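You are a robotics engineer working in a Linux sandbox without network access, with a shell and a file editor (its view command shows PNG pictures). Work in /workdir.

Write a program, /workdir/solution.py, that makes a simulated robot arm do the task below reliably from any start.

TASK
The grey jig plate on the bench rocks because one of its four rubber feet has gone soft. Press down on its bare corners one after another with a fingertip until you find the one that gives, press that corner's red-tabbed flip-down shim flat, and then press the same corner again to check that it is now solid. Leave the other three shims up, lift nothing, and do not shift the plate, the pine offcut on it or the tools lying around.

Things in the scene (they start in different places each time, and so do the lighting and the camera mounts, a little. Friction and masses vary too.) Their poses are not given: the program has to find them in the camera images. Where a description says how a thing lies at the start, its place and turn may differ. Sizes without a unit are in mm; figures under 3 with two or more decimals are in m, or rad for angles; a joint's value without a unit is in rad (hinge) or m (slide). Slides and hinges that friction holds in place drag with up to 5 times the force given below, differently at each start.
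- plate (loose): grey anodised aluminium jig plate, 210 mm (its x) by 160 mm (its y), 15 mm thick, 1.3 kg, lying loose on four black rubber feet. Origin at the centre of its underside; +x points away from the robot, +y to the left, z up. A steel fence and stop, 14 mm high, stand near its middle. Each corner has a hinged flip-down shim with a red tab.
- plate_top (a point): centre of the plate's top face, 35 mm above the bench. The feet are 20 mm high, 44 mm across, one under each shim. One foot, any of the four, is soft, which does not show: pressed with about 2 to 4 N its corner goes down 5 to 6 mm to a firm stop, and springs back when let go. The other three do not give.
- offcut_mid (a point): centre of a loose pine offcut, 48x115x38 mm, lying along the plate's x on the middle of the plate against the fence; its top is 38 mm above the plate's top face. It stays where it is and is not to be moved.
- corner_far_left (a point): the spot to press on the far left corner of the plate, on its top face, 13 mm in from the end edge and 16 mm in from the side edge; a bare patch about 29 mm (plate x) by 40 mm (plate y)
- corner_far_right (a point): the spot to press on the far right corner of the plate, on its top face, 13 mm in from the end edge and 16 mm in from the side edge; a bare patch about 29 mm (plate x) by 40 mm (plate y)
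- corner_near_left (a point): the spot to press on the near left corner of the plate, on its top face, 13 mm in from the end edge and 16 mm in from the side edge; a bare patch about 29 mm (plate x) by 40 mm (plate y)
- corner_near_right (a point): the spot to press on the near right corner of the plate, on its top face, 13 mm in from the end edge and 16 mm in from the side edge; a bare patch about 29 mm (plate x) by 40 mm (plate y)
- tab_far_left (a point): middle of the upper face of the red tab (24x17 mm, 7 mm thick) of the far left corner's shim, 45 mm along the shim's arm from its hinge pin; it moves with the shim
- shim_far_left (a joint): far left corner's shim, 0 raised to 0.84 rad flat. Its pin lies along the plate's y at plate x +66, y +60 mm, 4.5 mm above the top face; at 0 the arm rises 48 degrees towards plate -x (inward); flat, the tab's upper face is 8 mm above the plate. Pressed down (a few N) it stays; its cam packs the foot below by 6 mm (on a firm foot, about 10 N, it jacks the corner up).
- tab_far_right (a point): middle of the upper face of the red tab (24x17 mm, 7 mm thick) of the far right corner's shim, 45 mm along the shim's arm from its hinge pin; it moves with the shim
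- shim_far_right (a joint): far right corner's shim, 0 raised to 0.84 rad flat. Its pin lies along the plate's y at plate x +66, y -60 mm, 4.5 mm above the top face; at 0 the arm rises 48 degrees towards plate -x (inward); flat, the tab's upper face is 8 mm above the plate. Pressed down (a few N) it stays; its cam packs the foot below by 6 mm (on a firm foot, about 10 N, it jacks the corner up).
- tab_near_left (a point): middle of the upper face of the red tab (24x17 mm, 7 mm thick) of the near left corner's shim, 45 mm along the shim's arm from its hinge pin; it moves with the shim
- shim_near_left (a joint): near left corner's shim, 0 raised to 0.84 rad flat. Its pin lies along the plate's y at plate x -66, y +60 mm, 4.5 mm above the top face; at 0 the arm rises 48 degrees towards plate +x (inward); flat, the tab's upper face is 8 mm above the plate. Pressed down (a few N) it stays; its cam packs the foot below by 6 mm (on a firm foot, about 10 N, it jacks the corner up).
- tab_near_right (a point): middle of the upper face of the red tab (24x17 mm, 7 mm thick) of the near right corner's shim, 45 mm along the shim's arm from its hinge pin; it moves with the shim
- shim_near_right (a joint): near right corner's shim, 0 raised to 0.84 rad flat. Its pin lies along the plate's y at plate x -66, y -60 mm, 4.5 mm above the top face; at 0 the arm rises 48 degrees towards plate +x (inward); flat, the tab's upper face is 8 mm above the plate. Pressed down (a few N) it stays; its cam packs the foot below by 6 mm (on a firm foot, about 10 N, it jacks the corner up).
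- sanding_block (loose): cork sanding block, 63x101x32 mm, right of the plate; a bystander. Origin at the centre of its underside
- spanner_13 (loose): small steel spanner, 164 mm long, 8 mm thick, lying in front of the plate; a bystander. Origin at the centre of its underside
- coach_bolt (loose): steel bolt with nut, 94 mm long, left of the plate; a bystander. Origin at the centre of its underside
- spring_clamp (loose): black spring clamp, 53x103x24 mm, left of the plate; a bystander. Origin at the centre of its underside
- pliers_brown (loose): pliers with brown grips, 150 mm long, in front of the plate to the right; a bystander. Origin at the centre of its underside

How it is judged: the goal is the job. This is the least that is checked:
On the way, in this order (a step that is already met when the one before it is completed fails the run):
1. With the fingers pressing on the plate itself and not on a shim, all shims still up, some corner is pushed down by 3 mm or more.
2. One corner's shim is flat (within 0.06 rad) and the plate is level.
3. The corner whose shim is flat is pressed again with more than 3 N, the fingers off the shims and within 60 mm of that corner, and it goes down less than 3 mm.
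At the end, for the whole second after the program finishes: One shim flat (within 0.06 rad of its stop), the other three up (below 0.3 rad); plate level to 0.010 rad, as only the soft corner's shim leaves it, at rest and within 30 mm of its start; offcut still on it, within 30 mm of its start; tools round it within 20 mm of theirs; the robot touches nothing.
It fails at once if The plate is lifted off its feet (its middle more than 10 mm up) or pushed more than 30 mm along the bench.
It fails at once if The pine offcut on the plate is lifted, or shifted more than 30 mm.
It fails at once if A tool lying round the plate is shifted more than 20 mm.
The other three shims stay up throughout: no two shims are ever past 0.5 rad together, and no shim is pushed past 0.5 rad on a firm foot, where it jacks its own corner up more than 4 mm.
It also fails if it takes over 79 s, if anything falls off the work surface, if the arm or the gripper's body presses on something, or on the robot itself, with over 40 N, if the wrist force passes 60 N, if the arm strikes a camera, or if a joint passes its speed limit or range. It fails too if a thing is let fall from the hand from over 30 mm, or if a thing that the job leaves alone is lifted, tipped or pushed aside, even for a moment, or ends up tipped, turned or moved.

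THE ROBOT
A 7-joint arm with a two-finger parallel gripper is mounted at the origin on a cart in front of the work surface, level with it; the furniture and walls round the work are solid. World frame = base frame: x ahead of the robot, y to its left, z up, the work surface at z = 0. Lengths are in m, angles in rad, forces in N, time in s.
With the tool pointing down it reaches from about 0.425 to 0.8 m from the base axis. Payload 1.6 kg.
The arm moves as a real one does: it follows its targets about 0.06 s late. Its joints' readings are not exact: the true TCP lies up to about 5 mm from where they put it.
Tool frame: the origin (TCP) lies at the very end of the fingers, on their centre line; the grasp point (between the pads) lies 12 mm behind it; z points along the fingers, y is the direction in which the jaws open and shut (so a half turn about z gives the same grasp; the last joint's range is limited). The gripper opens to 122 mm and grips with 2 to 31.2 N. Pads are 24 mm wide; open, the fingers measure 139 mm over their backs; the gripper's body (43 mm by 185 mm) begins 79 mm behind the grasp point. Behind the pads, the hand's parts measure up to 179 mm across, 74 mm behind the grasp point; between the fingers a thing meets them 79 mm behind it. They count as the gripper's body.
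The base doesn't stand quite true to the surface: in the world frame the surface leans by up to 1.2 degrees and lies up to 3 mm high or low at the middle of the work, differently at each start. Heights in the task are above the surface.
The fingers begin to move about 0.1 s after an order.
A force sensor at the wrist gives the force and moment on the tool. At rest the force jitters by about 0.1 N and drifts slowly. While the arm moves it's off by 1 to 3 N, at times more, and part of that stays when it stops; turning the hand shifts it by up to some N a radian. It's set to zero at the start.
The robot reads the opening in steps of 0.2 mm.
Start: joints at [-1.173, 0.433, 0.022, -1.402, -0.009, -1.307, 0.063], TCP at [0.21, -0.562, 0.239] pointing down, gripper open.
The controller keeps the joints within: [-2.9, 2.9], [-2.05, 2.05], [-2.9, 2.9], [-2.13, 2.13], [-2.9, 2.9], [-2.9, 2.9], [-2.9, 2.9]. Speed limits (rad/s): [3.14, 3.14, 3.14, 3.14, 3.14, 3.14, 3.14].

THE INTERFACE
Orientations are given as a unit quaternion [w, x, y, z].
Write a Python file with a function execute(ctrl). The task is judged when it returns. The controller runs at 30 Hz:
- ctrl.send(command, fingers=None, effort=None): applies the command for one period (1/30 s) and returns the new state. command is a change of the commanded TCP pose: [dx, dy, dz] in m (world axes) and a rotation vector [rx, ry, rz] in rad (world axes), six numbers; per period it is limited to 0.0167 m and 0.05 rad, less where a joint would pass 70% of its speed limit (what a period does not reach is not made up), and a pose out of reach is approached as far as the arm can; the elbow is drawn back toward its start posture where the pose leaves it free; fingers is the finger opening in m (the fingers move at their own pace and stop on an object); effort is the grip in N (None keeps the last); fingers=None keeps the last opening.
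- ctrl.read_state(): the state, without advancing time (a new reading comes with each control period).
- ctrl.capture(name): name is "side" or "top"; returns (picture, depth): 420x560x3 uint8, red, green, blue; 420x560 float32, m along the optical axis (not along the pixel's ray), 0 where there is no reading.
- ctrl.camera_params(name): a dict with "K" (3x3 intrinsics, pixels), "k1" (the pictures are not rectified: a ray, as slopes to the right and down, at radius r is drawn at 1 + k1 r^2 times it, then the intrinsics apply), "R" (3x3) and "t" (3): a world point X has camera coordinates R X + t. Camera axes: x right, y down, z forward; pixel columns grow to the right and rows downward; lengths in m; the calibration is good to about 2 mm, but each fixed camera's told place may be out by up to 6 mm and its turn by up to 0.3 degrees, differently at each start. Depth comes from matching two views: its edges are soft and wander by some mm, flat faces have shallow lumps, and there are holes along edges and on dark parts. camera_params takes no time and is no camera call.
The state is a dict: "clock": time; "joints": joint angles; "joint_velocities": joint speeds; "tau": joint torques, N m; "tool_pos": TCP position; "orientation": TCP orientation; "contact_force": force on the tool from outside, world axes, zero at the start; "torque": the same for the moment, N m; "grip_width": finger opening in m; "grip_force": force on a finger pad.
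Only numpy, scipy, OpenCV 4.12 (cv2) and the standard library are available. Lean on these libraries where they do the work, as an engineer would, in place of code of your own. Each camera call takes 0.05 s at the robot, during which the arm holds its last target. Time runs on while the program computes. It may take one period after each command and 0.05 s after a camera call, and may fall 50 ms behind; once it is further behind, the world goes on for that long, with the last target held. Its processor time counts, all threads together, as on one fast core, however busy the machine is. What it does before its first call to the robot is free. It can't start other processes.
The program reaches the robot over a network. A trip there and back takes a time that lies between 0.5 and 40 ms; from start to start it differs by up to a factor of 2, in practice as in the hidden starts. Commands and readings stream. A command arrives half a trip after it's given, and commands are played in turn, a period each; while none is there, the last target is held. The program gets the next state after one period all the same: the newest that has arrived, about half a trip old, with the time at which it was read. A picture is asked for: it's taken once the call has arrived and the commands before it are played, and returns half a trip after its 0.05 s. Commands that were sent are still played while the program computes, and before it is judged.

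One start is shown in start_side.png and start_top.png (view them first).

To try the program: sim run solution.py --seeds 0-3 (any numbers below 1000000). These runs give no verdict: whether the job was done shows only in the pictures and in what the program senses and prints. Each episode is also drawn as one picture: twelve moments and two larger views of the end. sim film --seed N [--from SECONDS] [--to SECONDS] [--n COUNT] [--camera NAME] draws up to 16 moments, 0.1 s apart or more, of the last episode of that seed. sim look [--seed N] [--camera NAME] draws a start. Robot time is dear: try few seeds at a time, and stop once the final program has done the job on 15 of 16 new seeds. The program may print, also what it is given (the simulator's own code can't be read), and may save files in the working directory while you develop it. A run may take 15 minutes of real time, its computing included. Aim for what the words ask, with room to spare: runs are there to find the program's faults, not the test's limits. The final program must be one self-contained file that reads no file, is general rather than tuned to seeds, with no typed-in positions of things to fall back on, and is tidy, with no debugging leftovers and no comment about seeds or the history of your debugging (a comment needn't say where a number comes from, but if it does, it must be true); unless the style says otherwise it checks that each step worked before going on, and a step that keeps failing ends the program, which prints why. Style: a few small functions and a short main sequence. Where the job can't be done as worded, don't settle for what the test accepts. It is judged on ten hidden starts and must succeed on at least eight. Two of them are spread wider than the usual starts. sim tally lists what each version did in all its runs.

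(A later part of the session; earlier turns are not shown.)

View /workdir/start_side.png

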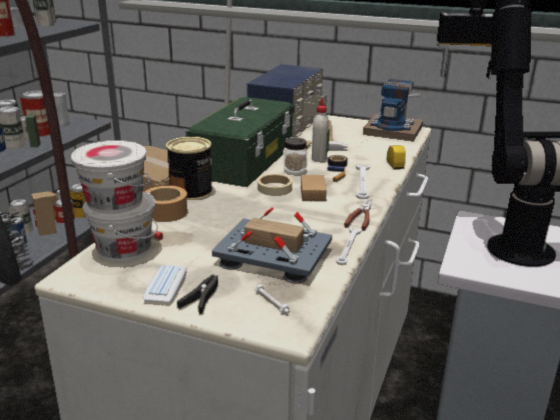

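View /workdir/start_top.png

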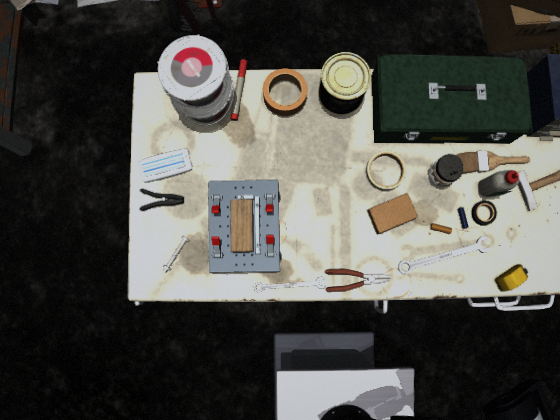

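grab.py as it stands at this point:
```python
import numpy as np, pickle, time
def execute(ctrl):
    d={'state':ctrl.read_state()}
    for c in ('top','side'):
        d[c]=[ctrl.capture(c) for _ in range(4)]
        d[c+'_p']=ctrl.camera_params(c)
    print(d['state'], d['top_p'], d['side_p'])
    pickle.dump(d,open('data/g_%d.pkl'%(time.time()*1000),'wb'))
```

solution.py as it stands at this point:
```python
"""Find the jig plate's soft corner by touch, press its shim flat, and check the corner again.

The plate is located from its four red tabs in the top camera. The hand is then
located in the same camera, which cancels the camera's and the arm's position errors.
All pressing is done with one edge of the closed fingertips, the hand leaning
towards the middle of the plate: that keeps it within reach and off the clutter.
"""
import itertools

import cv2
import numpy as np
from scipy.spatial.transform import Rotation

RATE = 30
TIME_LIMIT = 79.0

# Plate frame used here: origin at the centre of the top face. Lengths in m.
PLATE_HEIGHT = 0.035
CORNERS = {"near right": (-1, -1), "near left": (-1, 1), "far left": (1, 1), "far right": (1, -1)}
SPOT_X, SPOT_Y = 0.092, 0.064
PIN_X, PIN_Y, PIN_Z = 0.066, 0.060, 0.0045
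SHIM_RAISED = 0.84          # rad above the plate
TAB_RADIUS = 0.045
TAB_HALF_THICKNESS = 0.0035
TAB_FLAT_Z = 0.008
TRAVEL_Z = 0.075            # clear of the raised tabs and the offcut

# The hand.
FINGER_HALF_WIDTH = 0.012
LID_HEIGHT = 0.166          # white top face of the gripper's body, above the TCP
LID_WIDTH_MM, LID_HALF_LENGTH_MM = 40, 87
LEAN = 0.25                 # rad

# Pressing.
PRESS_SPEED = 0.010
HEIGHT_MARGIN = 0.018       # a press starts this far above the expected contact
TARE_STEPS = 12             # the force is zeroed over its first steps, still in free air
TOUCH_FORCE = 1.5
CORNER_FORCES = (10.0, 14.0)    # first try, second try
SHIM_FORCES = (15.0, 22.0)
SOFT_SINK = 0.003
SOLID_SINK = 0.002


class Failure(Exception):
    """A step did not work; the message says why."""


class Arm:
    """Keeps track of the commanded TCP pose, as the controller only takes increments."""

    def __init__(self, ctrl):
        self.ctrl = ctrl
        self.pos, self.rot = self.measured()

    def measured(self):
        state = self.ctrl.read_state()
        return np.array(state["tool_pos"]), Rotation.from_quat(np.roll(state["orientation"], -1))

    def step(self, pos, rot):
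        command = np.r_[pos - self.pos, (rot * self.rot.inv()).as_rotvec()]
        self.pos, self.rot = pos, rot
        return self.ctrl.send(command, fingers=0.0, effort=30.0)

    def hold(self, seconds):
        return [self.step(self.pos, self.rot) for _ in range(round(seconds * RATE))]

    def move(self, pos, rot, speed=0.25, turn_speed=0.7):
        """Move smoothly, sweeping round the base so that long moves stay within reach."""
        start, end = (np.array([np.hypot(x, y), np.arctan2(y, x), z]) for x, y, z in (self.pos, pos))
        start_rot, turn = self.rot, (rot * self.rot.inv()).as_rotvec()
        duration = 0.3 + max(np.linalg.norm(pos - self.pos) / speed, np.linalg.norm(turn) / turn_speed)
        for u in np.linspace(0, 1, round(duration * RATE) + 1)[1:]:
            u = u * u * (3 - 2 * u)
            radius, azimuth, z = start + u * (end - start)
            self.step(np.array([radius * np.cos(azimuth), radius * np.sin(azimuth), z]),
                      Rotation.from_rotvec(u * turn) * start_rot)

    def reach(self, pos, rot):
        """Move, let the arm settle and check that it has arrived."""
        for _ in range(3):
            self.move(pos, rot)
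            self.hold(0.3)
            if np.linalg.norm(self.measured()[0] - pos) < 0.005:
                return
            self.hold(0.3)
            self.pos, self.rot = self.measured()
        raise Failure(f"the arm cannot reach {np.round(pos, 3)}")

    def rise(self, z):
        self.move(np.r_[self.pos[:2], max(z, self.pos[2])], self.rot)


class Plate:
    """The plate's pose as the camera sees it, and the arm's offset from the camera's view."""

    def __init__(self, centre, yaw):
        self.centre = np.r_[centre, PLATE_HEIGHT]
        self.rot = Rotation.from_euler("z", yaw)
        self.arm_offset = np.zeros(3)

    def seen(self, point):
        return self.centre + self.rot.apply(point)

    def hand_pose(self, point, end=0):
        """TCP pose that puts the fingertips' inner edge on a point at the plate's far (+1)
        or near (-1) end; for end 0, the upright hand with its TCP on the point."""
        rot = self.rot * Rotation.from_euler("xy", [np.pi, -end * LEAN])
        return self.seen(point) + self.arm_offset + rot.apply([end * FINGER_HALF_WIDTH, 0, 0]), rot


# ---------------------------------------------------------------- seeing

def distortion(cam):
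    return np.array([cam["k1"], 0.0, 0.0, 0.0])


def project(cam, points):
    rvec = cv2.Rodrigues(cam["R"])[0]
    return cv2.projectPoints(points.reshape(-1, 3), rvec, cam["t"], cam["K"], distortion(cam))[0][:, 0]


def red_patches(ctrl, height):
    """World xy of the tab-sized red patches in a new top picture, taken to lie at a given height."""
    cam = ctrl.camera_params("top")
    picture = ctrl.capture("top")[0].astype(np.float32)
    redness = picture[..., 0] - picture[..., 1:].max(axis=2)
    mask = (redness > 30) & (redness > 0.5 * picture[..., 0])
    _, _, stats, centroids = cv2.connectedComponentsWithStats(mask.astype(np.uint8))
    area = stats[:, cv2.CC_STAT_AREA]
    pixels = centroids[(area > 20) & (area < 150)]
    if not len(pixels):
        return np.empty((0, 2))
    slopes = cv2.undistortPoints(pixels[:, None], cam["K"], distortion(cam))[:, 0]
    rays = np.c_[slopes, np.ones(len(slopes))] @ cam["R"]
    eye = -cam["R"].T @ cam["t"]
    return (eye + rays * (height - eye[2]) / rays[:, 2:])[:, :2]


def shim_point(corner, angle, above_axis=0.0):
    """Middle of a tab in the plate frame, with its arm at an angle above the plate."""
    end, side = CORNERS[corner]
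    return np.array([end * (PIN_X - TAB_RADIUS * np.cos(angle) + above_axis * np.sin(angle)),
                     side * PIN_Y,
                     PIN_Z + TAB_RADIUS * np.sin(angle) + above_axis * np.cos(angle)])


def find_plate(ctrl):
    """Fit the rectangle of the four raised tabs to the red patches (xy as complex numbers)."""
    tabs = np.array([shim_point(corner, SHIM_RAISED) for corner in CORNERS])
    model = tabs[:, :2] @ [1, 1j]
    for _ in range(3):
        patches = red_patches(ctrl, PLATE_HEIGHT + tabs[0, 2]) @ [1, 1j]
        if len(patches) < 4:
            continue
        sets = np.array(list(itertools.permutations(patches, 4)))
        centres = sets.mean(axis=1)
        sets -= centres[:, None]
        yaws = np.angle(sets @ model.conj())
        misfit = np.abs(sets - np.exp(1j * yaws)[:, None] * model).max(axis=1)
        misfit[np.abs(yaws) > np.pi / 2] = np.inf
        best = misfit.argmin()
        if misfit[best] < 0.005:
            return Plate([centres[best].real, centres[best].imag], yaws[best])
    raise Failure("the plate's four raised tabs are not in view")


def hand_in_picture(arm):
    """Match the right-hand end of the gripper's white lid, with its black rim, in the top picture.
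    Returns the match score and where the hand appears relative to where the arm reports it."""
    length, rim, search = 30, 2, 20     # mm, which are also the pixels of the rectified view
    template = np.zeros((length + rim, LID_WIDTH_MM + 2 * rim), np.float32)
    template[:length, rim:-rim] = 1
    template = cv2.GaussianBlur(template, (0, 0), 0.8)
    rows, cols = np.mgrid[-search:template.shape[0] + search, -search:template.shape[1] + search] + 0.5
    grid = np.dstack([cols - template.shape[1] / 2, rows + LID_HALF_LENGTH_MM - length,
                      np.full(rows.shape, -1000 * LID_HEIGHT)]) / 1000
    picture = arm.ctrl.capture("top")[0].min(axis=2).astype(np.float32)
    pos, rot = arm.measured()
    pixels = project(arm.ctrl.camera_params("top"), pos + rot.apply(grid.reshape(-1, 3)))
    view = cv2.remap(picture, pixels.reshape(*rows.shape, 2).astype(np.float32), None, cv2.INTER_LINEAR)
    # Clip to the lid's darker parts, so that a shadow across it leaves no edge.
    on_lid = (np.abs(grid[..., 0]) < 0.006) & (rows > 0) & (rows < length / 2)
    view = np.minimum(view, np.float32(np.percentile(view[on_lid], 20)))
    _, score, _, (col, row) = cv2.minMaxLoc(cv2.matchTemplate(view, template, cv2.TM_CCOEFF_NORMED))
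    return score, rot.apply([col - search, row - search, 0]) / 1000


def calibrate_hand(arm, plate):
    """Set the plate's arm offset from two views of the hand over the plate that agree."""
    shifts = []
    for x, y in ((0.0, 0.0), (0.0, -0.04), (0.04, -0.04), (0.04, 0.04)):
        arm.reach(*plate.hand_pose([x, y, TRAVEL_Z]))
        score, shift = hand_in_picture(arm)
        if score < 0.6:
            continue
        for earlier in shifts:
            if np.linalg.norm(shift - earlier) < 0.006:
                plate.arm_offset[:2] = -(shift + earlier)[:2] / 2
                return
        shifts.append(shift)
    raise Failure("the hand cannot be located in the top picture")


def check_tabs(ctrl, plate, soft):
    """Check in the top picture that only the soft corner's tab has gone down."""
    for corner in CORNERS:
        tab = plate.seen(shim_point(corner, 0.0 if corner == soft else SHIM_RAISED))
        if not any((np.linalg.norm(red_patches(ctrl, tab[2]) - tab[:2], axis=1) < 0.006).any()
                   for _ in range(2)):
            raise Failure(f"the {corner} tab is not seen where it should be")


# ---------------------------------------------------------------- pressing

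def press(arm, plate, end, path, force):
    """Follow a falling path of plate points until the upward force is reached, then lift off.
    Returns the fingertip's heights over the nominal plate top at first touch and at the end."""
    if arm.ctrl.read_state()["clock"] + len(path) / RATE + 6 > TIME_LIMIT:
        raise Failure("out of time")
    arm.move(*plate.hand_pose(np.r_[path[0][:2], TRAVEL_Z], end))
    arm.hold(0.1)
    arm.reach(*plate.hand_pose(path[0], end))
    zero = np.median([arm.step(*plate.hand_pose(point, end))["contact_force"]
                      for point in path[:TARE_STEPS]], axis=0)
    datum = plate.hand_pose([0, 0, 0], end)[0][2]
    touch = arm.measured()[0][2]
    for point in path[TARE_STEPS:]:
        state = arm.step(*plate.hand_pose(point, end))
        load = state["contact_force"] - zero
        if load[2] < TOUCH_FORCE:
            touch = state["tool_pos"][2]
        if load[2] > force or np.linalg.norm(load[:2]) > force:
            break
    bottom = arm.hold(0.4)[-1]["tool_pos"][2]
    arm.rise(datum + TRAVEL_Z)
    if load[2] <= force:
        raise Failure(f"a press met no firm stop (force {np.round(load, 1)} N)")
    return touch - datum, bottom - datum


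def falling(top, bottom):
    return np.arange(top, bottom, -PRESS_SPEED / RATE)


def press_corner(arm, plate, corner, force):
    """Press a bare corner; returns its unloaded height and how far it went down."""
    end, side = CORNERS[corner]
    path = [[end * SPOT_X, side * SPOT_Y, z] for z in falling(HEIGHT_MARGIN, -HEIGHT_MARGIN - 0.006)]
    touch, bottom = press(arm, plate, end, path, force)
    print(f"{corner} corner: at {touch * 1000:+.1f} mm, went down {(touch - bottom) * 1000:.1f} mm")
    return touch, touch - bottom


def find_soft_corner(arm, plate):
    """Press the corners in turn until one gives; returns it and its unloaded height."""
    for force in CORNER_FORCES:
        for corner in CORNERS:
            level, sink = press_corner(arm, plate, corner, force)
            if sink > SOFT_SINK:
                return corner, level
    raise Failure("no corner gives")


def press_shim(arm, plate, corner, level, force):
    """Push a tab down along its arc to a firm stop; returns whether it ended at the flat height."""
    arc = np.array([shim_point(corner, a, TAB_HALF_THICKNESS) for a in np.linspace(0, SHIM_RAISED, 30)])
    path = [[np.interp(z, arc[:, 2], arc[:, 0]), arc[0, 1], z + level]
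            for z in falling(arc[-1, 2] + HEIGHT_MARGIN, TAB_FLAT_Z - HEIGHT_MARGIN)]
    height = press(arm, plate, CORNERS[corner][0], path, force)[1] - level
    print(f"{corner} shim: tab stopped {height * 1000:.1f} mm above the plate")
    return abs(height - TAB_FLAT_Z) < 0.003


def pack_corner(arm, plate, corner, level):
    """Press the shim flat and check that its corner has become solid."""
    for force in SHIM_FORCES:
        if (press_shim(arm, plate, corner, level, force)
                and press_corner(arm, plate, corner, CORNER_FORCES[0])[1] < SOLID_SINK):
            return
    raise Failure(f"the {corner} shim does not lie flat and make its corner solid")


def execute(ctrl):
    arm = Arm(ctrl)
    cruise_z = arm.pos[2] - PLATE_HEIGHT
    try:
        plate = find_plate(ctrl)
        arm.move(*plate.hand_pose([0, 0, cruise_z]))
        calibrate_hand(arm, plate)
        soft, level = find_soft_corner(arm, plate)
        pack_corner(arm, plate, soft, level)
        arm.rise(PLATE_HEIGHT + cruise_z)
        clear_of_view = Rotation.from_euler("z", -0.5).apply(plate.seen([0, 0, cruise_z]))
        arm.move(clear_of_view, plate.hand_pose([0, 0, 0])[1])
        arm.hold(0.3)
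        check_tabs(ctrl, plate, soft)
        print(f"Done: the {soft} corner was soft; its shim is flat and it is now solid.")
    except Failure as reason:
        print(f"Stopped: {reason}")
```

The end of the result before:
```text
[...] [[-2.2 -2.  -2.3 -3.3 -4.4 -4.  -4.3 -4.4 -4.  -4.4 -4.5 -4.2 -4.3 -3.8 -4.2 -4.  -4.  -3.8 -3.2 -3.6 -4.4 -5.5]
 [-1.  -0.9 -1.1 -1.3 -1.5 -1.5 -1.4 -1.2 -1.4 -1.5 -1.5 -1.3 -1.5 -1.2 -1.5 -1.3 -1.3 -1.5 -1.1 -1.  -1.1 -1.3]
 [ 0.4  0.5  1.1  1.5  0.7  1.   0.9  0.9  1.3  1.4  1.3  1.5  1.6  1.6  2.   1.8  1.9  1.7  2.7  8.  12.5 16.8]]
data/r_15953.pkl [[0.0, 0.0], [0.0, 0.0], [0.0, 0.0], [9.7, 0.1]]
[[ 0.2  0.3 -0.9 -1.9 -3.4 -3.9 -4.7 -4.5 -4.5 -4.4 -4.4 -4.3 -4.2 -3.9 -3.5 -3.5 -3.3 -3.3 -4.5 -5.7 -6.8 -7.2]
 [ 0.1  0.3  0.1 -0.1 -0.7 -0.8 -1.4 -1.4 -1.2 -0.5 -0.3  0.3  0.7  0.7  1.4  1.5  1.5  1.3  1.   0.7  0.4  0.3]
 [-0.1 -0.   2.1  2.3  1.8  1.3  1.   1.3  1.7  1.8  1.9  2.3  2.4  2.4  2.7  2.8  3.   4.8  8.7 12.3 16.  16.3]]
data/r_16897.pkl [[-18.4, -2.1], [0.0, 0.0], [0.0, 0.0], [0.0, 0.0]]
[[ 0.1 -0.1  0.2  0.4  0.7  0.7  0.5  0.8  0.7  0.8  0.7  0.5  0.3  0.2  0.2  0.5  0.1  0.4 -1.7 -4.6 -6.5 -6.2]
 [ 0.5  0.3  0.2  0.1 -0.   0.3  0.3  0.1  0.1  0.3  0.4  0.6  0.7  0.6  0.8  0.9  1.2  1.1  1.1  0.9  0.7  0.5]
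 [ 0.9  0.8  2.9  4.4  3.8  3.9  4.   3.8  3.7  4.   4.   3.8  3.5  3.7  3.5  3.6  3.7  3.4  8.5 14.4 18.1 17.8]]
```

```bash
cd /workdir; python3 - <<'E'
s=open('solution.py').read()
s=s.replace("FINGER_HALF_WIDTH = 0.012\n","FINGER_EDGE = 0.010         # from the TCP to the fingertips' pressing edge\n").replace("FINGER_HALF_WIDTH","FINGER_EDGE")
s=s.replace("    return abs(height - TAB_FLAT_Z) < 0.003\n","    return TAB_FLAT_Z / 3 < height < TAB_FLAT_Z + 0.003     # any lower, the finger has missed the tab\n")
s=s.replace("TIME_LIMIT = 79.0\n","TIME_LIMIT = 79.0\nTIME_RESERVE = 8.0          # for the moves before and after a press\n").replace("RATE + 6 >","RATE + TIME_RESERVE >")
s=s.replace('''def execute(ctrl):''','''def withdraw(arm, plate, cruise_z):
    """Rise and swing to the right, out of the top camera's view of the plate."""
    above, upright = plate.hand_pose([0, 0, cruise_z])
    arm.rise(above[2])
    arm.move(Rotation.from_euler("z", -0.5).apply(above), upright)
    arm.hold(0.3)


def execute(ctrl):''')
a=s.index("        arm.rise(PLATE_HEIGHT + cruise_z)"); b=s.index("        check_tabs(ctrl, plate, soft)\n        print")
s=s[:a]+"        withdraw(arm, plate, cruise_z)\n"+s[b:]
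open('solution.py','w').write(s)
E
sim run solution.py --seeds 100-107
```

```text
seed 100: ran (36.11 s)
  peaks (forces smoothed over 0.04 s; joint_speed as a share of its limit): {'wrist_N': 17.4, 'joint_speed': 0.18}
  printed:
    near right corner: at -1.5 mm, went down 0.5 mm
    near left corner: at -2.3 mm, went down 6.4 mm
    near left shim: tab stopped 5.5 mm above the plate
    near left corner: at -2.2 mm, went down 1.3 mm
    Done: the near left corner was soft; its shim is flat and it is now solid.
seed 101: ran (48.03 s)
  peaks (forces smoothed over 0.04 s; joint_speed as a share of its limit): {'wrist_N': 16.94, 'joint_speed': 0.33}
  printed:
    near right corner: at -5.4 mm, went down 0.5 mm
    near left corner: at -7.0 mm, went down 0.5 mm
    far left corner: at -4.5 mm, went down 0.5 mm
    far right corner: at -3.1 mm, went down 6.4 mm
    far right shim: tab stopped 5.6 mm above the plate
    far right corner: at -3.1 mm, went down 1.3 mm
    Done: the far right corner was soft; its shim is flat and it is now solid.
seed 102: ran (30.02 s)
  peaks (forces smoothed over 0.04 s; joint_speed as a share of its limit): {'wrist_N': 17.07, 'joint_speed': 0.19}
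  printed:
    near right corner: at -3.4 mm, went down 6.2 mm
    near right shim: tab stopped 5.9 mm above the plate
    near right corner: at -3.4 mm, went down 1.1 mm
    Done: the near right corner was soft; its shim is flat and it is now solid.
seed 103: ran (32.19 s)
  peaks (forces smoothed over 0.04 s; joint_speed as a share of its limit): {'wrist_N': 17.52, 'joint_speed': 0.18}
  printed:
    near right corner: at -4.6 mm, went down 6.4 mm
    near right shim: tab stopped 7.0 mm above the plate
    near right corner: at -4.6 mm, went down 1.2 mm
    Done: the near right corner was soft; its shim is flat and it is now solid.
seed 104: ran (39.84 s)
  peaks (forces smoothed over 0.04 s; joint_speed as a share of its limit): {'wrist_N': 17.75, 'joint_speed': 0.27}
  printed:
    near right corner: at -1.5 mm, went down 0.5 mm
    near left corner: at -0.1 mm, went down 0.5 mm
    far left corner: at -2.1 mm, went down 6.4 mm
    far left shim: tab stopped 7.3 mm above the plate
    far left corner: at -2.1 mm, went down 1.2 mm
    Done: the far left corner was soft; its shim is flat and it is now solid.
seed 105: ran (39.6 s)
  peaks (forces smoothed over 0.04 s; joint_speed as a share of its limit): {'wrist_N': 16.6, 'joint_speed': 0.28}
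  printed:
    near right corner: at +1.0 mm, went down 0.4 mm
    near left corner: at +0.9 mm, went down 0.5 mm
    far left corner: at -1.8 mm, went down 6.6 mm
    far left shim: tab stopped 7.5 mm above the plate
    far left corner: at -1.7 mm, went down 1.2 mm
    Done: the far left corner was soft; its shim is flat and it is now solid.
seed 106: ran (29.32 s)
  peaks (forces smoothed over 0.04 s; joint_speed as a share of its limit): {'wrist_N': 17.41, 'joint_speed': 0.18}
  printed:
    near right corner: at -3.6 mm, went down 6.5 mm
    near right shim: tab stopped 7.0 mm above the plate
    near right corner: at -3.6 mm, went down 1.3 mm
    Done: the near right corner was soft; its shim is flat and it is now solid.
seed 107: ran (36.88 s)
  peaks (forces smoothed over 0.04 s; joint_speed as a share of its limit): {'wrist_N': 17.28, 'joint_speed': 0.19}
  printed:
    near right corner: at -1.1 mm, went down 0.4 mm
    near left corner: at -1.8 mm, went down 6.5 mm
    near left shim: tab stopped 5.6 mm above the plate
    near left corner: at -1.7 mm, went down 1.1 mm
    Done: the near left corner was soft; its shim is flat and it is now solid.
seed 100 drawn, picture: /workdir/pics/film_21_100.png
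seed 101 drawn, picture: /workdir/pics/film_21_101.png
seed 102 drawn, picture: /workdir/pics/film_21_102.png
seed 103 drawn, picture: /workdir/pics/film_21_103.png
seed 104 drawn, picture: /workdir/pics/film_21_104.png
seed 105 drawn, picture: /workdir/pics/film_21_105.png
seed 106 drawn, picture: /workdir/pics/film_21_106.png
seed 107 drawn, picture: /workdir/pics/film_21_107.png
8 run
```

```bash
cd /workdir; sim run solution.py --seeds 108-115; sim tally; python3 - <<'E'
import cv2,glob,numpy as np
for n,rg in enumerate((range(100,108),range(108,116))):
    t=[]
    for s in rg:
        im=cv2.imread(glob.glob('pics/film_*_%d.png'%s)[0])[675:]
        c=np.hstack([im[130:320,190:400],im[170:360,790:1000]]); c=cv2.resize(c,None,fx=2,fy=2,interpolation=cv2.INTER_CUBIC); cv2.putText(c,str(s),(5,25),0,.9,(255,0,0),2); t.append(c)
    cv2.imwrite('e%d.png'%n,np.vstack([np.hstack(t[i:i+2]) for i in range(0,8,2)]))
E
```

View /workdir/e0.png

View /workdir/e1.png

```text
seed 108: ran (44.26 s)
  peaks (forces smoothed over 0.04 s; joint_speed as a share of its limit): {'wrist_N': 18.82, 'joint_speed': 0.25}
  printed:
    near right corner: at -0.4 mm, went down 0.5 mm
    near left corner: at +1.3 mm, went down 0.6 mm
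    far left corner: at +2.8 mm, went down 0.4 mm
    far right corner: at +1.0 mm, went down 6.2 mm
    far right shim: tab stopped 6.3 mm above the plate
    far right corner: at +1.0 mm, went down 1.1 mm
    Done: the far right corner was soft; its shim is flat and it is now solid.
seed 109: ran (30.53 s)
  peaks (forces smoothed over 0.04 s; joint_speed as a share of its limit): {'wrist_N': 18.51, 'joint_speed': 0.17}
  printed:
    near right corner: at +1.9 mm, went down 6.6 mm
    near right shim: tab stopped 6.5 mm above the plate
    near right corner: at +1.9 mm, went down 1.2 mm
    Done: the near right corner was soft; its shim is flat and it is now solid.
seed 110: ran (35.65 s)
  peaks (forces smoothed over 0.04 s; joint_speed as a share of its limit): {'wrist_N': 18.06, 'joint_speed': 0.18}
  printed:
    near right corner: at -1.9 mm, went down 0.6 mm
    near left corner: at -1.9 mm, went down 6.6 mm
    near left shim: tab stopped 7.6 mm above the plate
    near left corner: at -1.9 mm, went down 1.2 mm
    Done: the near left corner was soft; its shim is flat and it is now solid.
seed 111: ran (48.87 s)
  peaks (forces smoothed over 0.04 s; joint_speed as a share of its limit): {'wrist_N': 19.82, 'joint_speed': 0.41}
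  printed:
    near right corner: at +1.7 mm, went down 0.4 mm
    near left corner: at +0.5 mm, went down 0.4 mm
    far left corner: at -0.7 mm, went down 0.4 mm
    far right corner: at +9.8 mm, went down 0.8 mm
    near right corner: at +1.7 mm, went down 0.6 mm
    near left corner: at +0.7 mm, went down 0.7 mm
    far left corner: at -0.7 mm, went down 0.5 mm
    far right corner: at +9.6 mm, went down 1.2 mm
    Stopped: no corner gives
seed 112: ran (47.02 s)
  peaks (forces smoothed over 0.04 s; joint_speed as a share of its limit): {'wrist_N': 18.94, 'joint_speed': 0.25}
  printed:
    near right corner: at -4.8 mm, went down 0.5 mm
    near left corner: at -5.9 mm, went down 0.4 mm
    far left corner: at -3.6 mm, went down 0.4 mm
    far right corner: at -2.7 mm, went down 6.2 mm
    far right shim: tab stopped 5.9 mm above the plate
    far right corner: at -2.8 mm, went down 1.1 mm
    Done: the far right corner was soft; its shim is flat and it is now solid.
seed 113: ran (29.19 s)
  peaks (forces smoothed over 0.04 s; joint_speed as a share of its limit): {'wrist_N': 17.59, 'joint_speed': 0.18}
  printed:
    near right corner: at -0.3 mm, went down 6.2 mm
    near right shim: tab stopped 5.8 mm above the plate
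    near right corner: at -0.3 mm, went down 1.0 mm
    Done: the near right corner was soft; its shim is flat and it is now solid.
seed 114: ran (31.45 s)
  peaks (forces smoothed over 0.04 s; joint_speed as a share of its limit): {'wrist_N': 16.92, 'joint_speed': 0.17}
  printed:
    near right corner: at -2.3 mm, went down 6.5 mm
    near right shim: tab stopped 6.3 mm above the plate
    near right corner: at -2.4 mm, went down 1.1 mm
    Done: the near right corner was soft; its shim is flat and it is now solid.
seed 115: ran (44.98 s)
  peaks (forces smoothed over 0.04 s; joint_speed as a share of its limit): {'wrist_N': 17.26, 'joint_speed': 0.31}
  printed:
    near right corner: at -1.6 mm, went down 0.4 mm
    near left corner: at -2.2 mm, went down 0.4 mm
    far left corner: at -4.3 mm, went down 0.7 mm
    far right corner: at -4.1 mm, went down 6.4 mm
    far right shim: tab stopped 7.6 mm above the plate
    far right corner: at -3.9 mm, went down 1.3 mm
    Done: the far right corner was soft; its shim is flat and it is now solid.
seed 108 drawn, picture: /workdir/pics/film_29_108.png
seed 109 drawn, picture: /workdir/pics/film_29_109.png
seed 110 drawn, picture: /workdir/pics/film_29_110.png
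seed 111 drawn, picture: /workdir/pics/film_29_111.png
seed 112 drawn, picture: /workdir/pics/film_29_112.png
seed 113 drawn, picture: /workdir/pics/film_29_113.png
seed 114 drawn, picture: /workdir/pics/film_29_114.png
seed 115 drawn, picture: /workdir/pics/film_29_115.png
8 run
version 1, grab.py: 6 runs, on seeds 0-5; peak wrist force 1 N, highest fall 0 mm, largest shift of a thing to be left alone 0 mm
version 2, ex.py: 1 runs, on seeds 4; peak wrist force 14 N, highest fall 0 mm, largest shift of a thing to be left alone 0 mm
version 3, logged.py: 2 runs, on seeds 2,4; peak wrist force 17 N, highest fall 0 mm, largest shift of a thing to be left alone 0 mm
version 4, logged.py: 4 runs, on seeds 0-3; peak wrist force 19 N, highest fall 0 mm, largest shift of a thing to be left alone 1 mm
version 5, solution.py as it stands: 16 runs, on seeds 100-115; peak wrist force 20 N, highest fall 0 mm, largest shift of a thing to be left alone 1 mm
```

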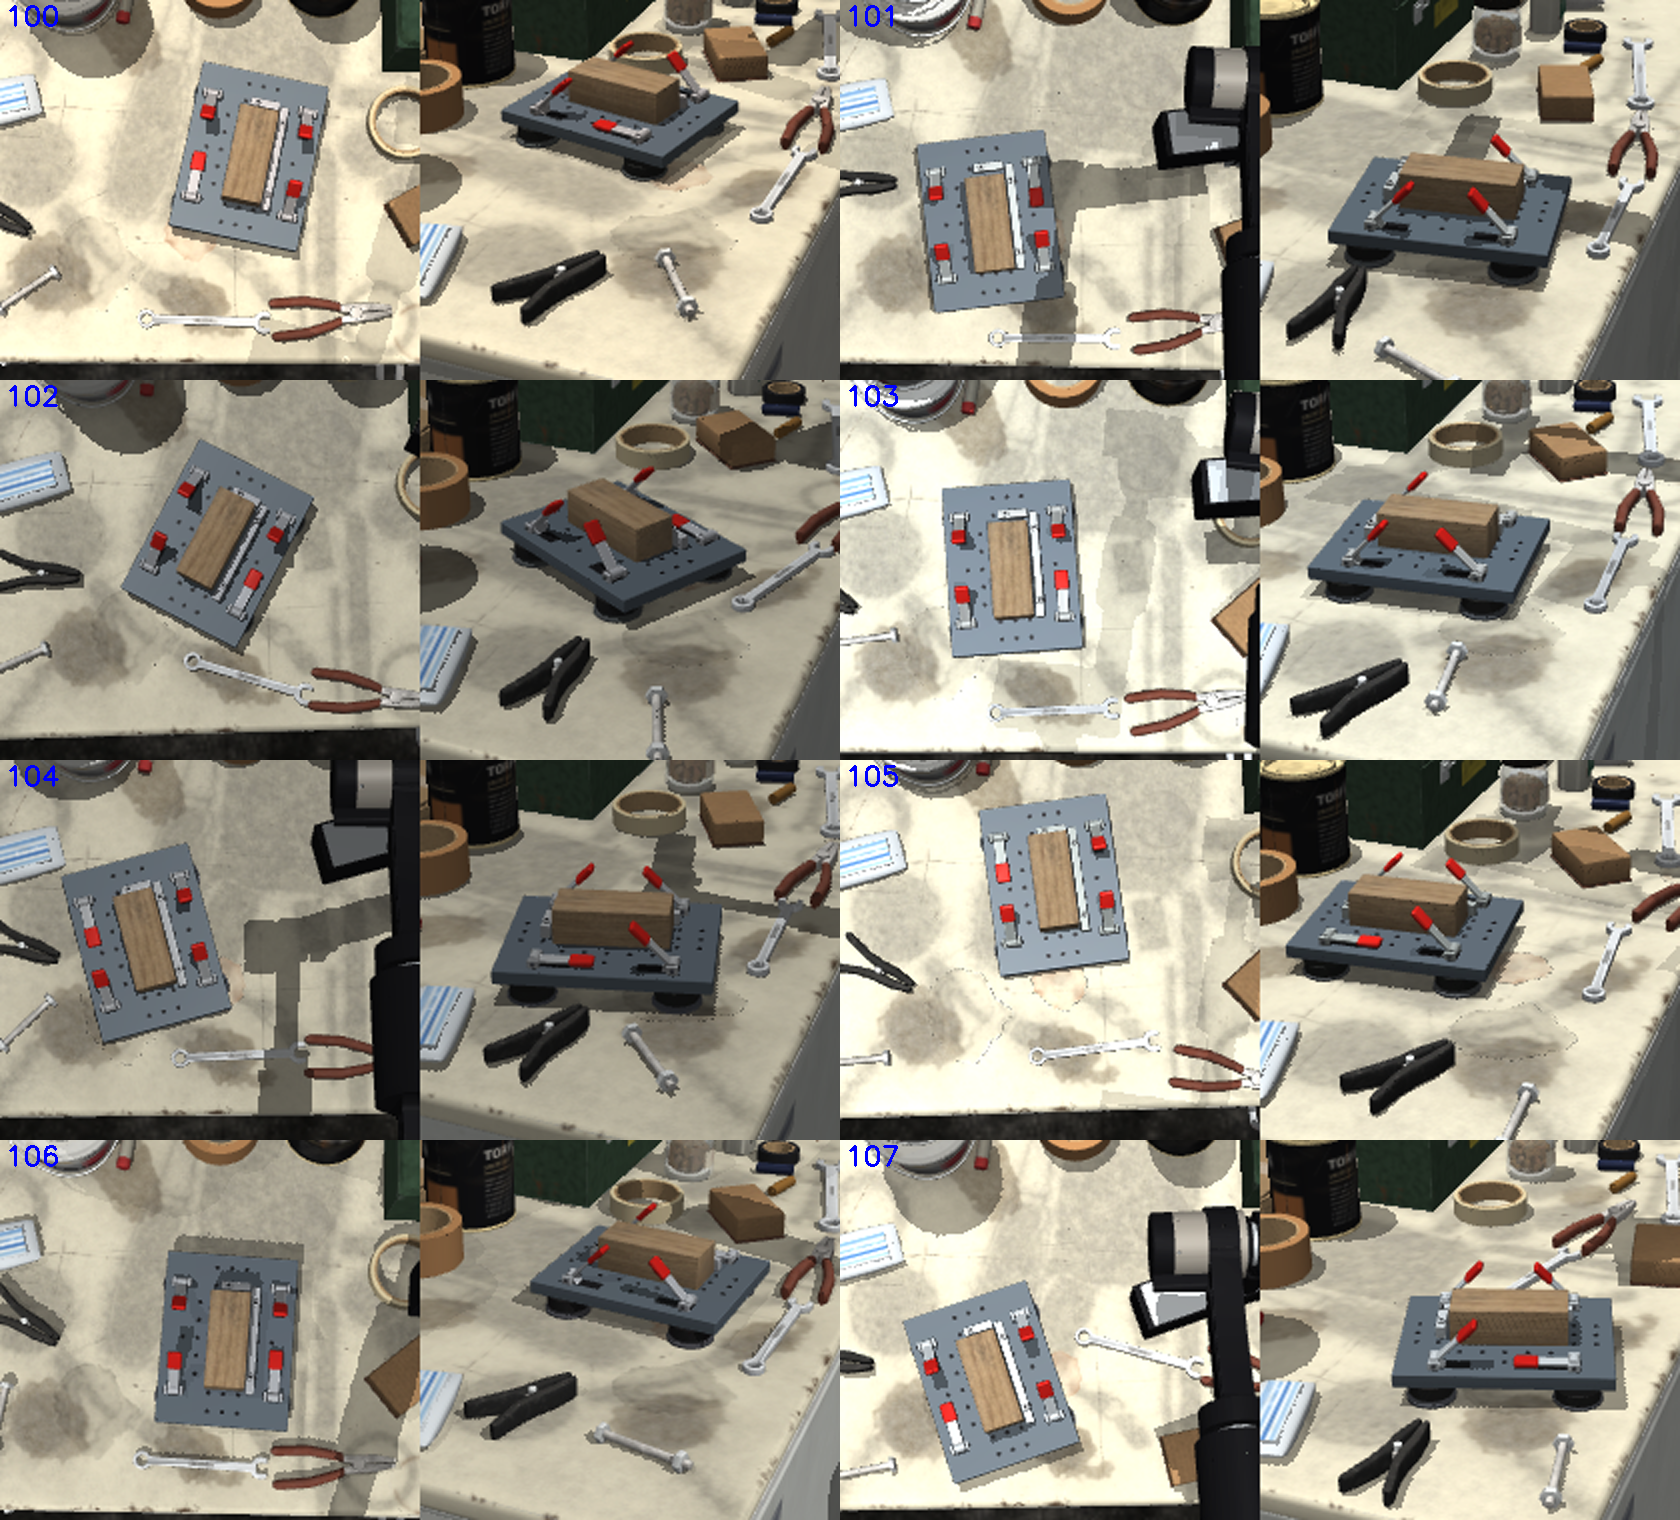

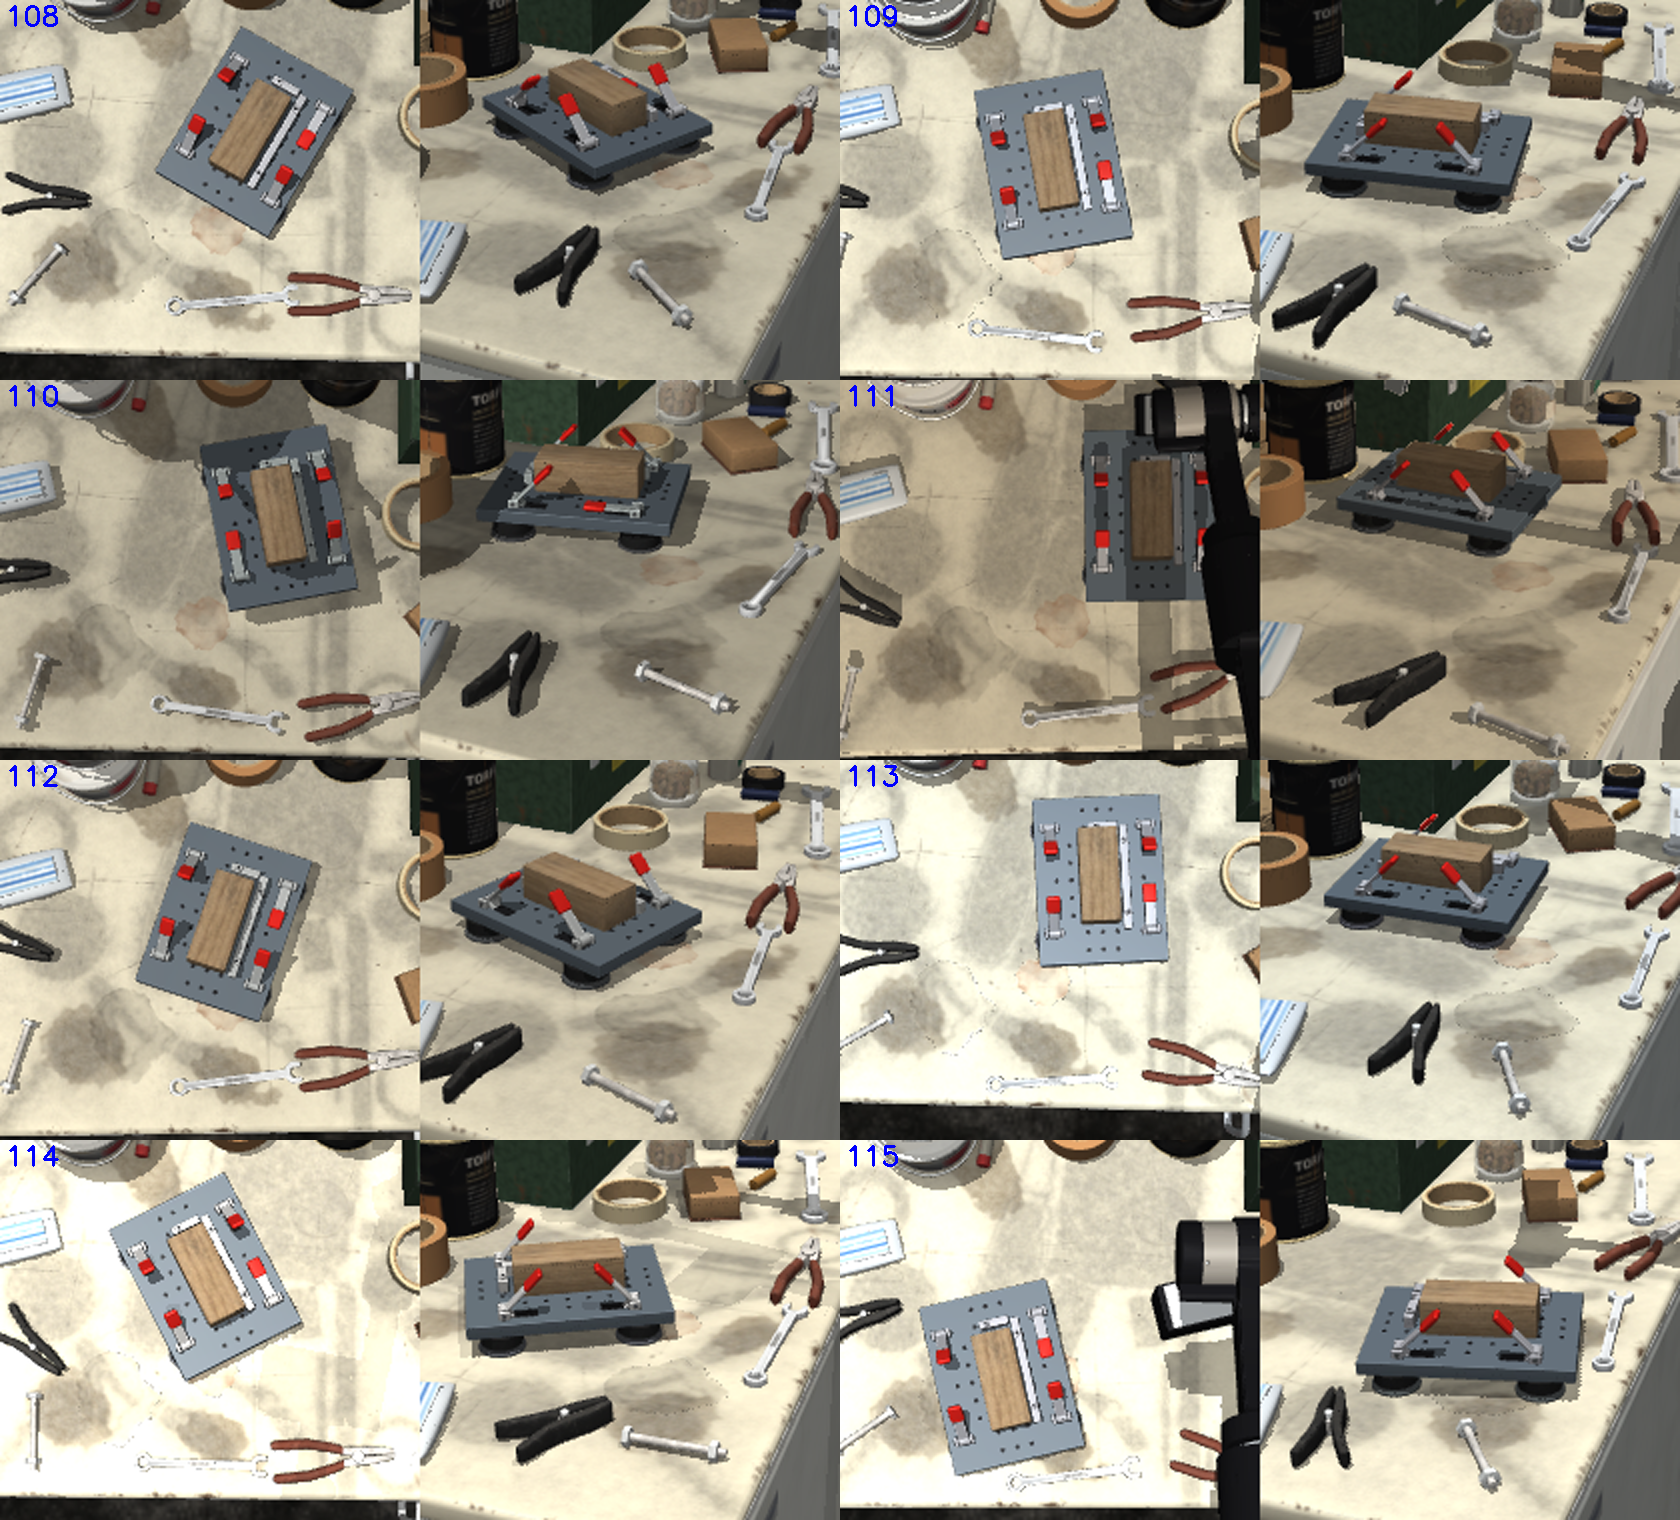

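```bash
cd /workdir; sim film --seed 111 --from 24 --to 27 --n 4 --camera top; sim film --seed 111 --from 24 --to 27 --n 4 --camera side; rm data/r_*; sim run grab.py --seeds 111,108,110 | grep seed; ls -t pics | head -3; ls data
```

```text
picture: /workdir/pics/part_0_111.png
picture: /workdir/pics/part_1_111.png
seed 111: ran (1.96 s)
seed 108: ran (1.97 s)
seed 110: ran (1.87 s)
part_1_111.png
part_0_111.png
film_29_115.png
ex.pkl
g_1799221512284.pkl
g_1799221512311.pkl
g_1799221512331.pkl
g_1799221512630.pkl
g_1799221522242.pkl
g_1799221522261.pkl
g_1799222427668.pkl
g_1799222427697.pkl
g_1799222428179.pkl
```

View /workdir/pics/part_0_111.png

View /workdir/pics/part_1_111.png

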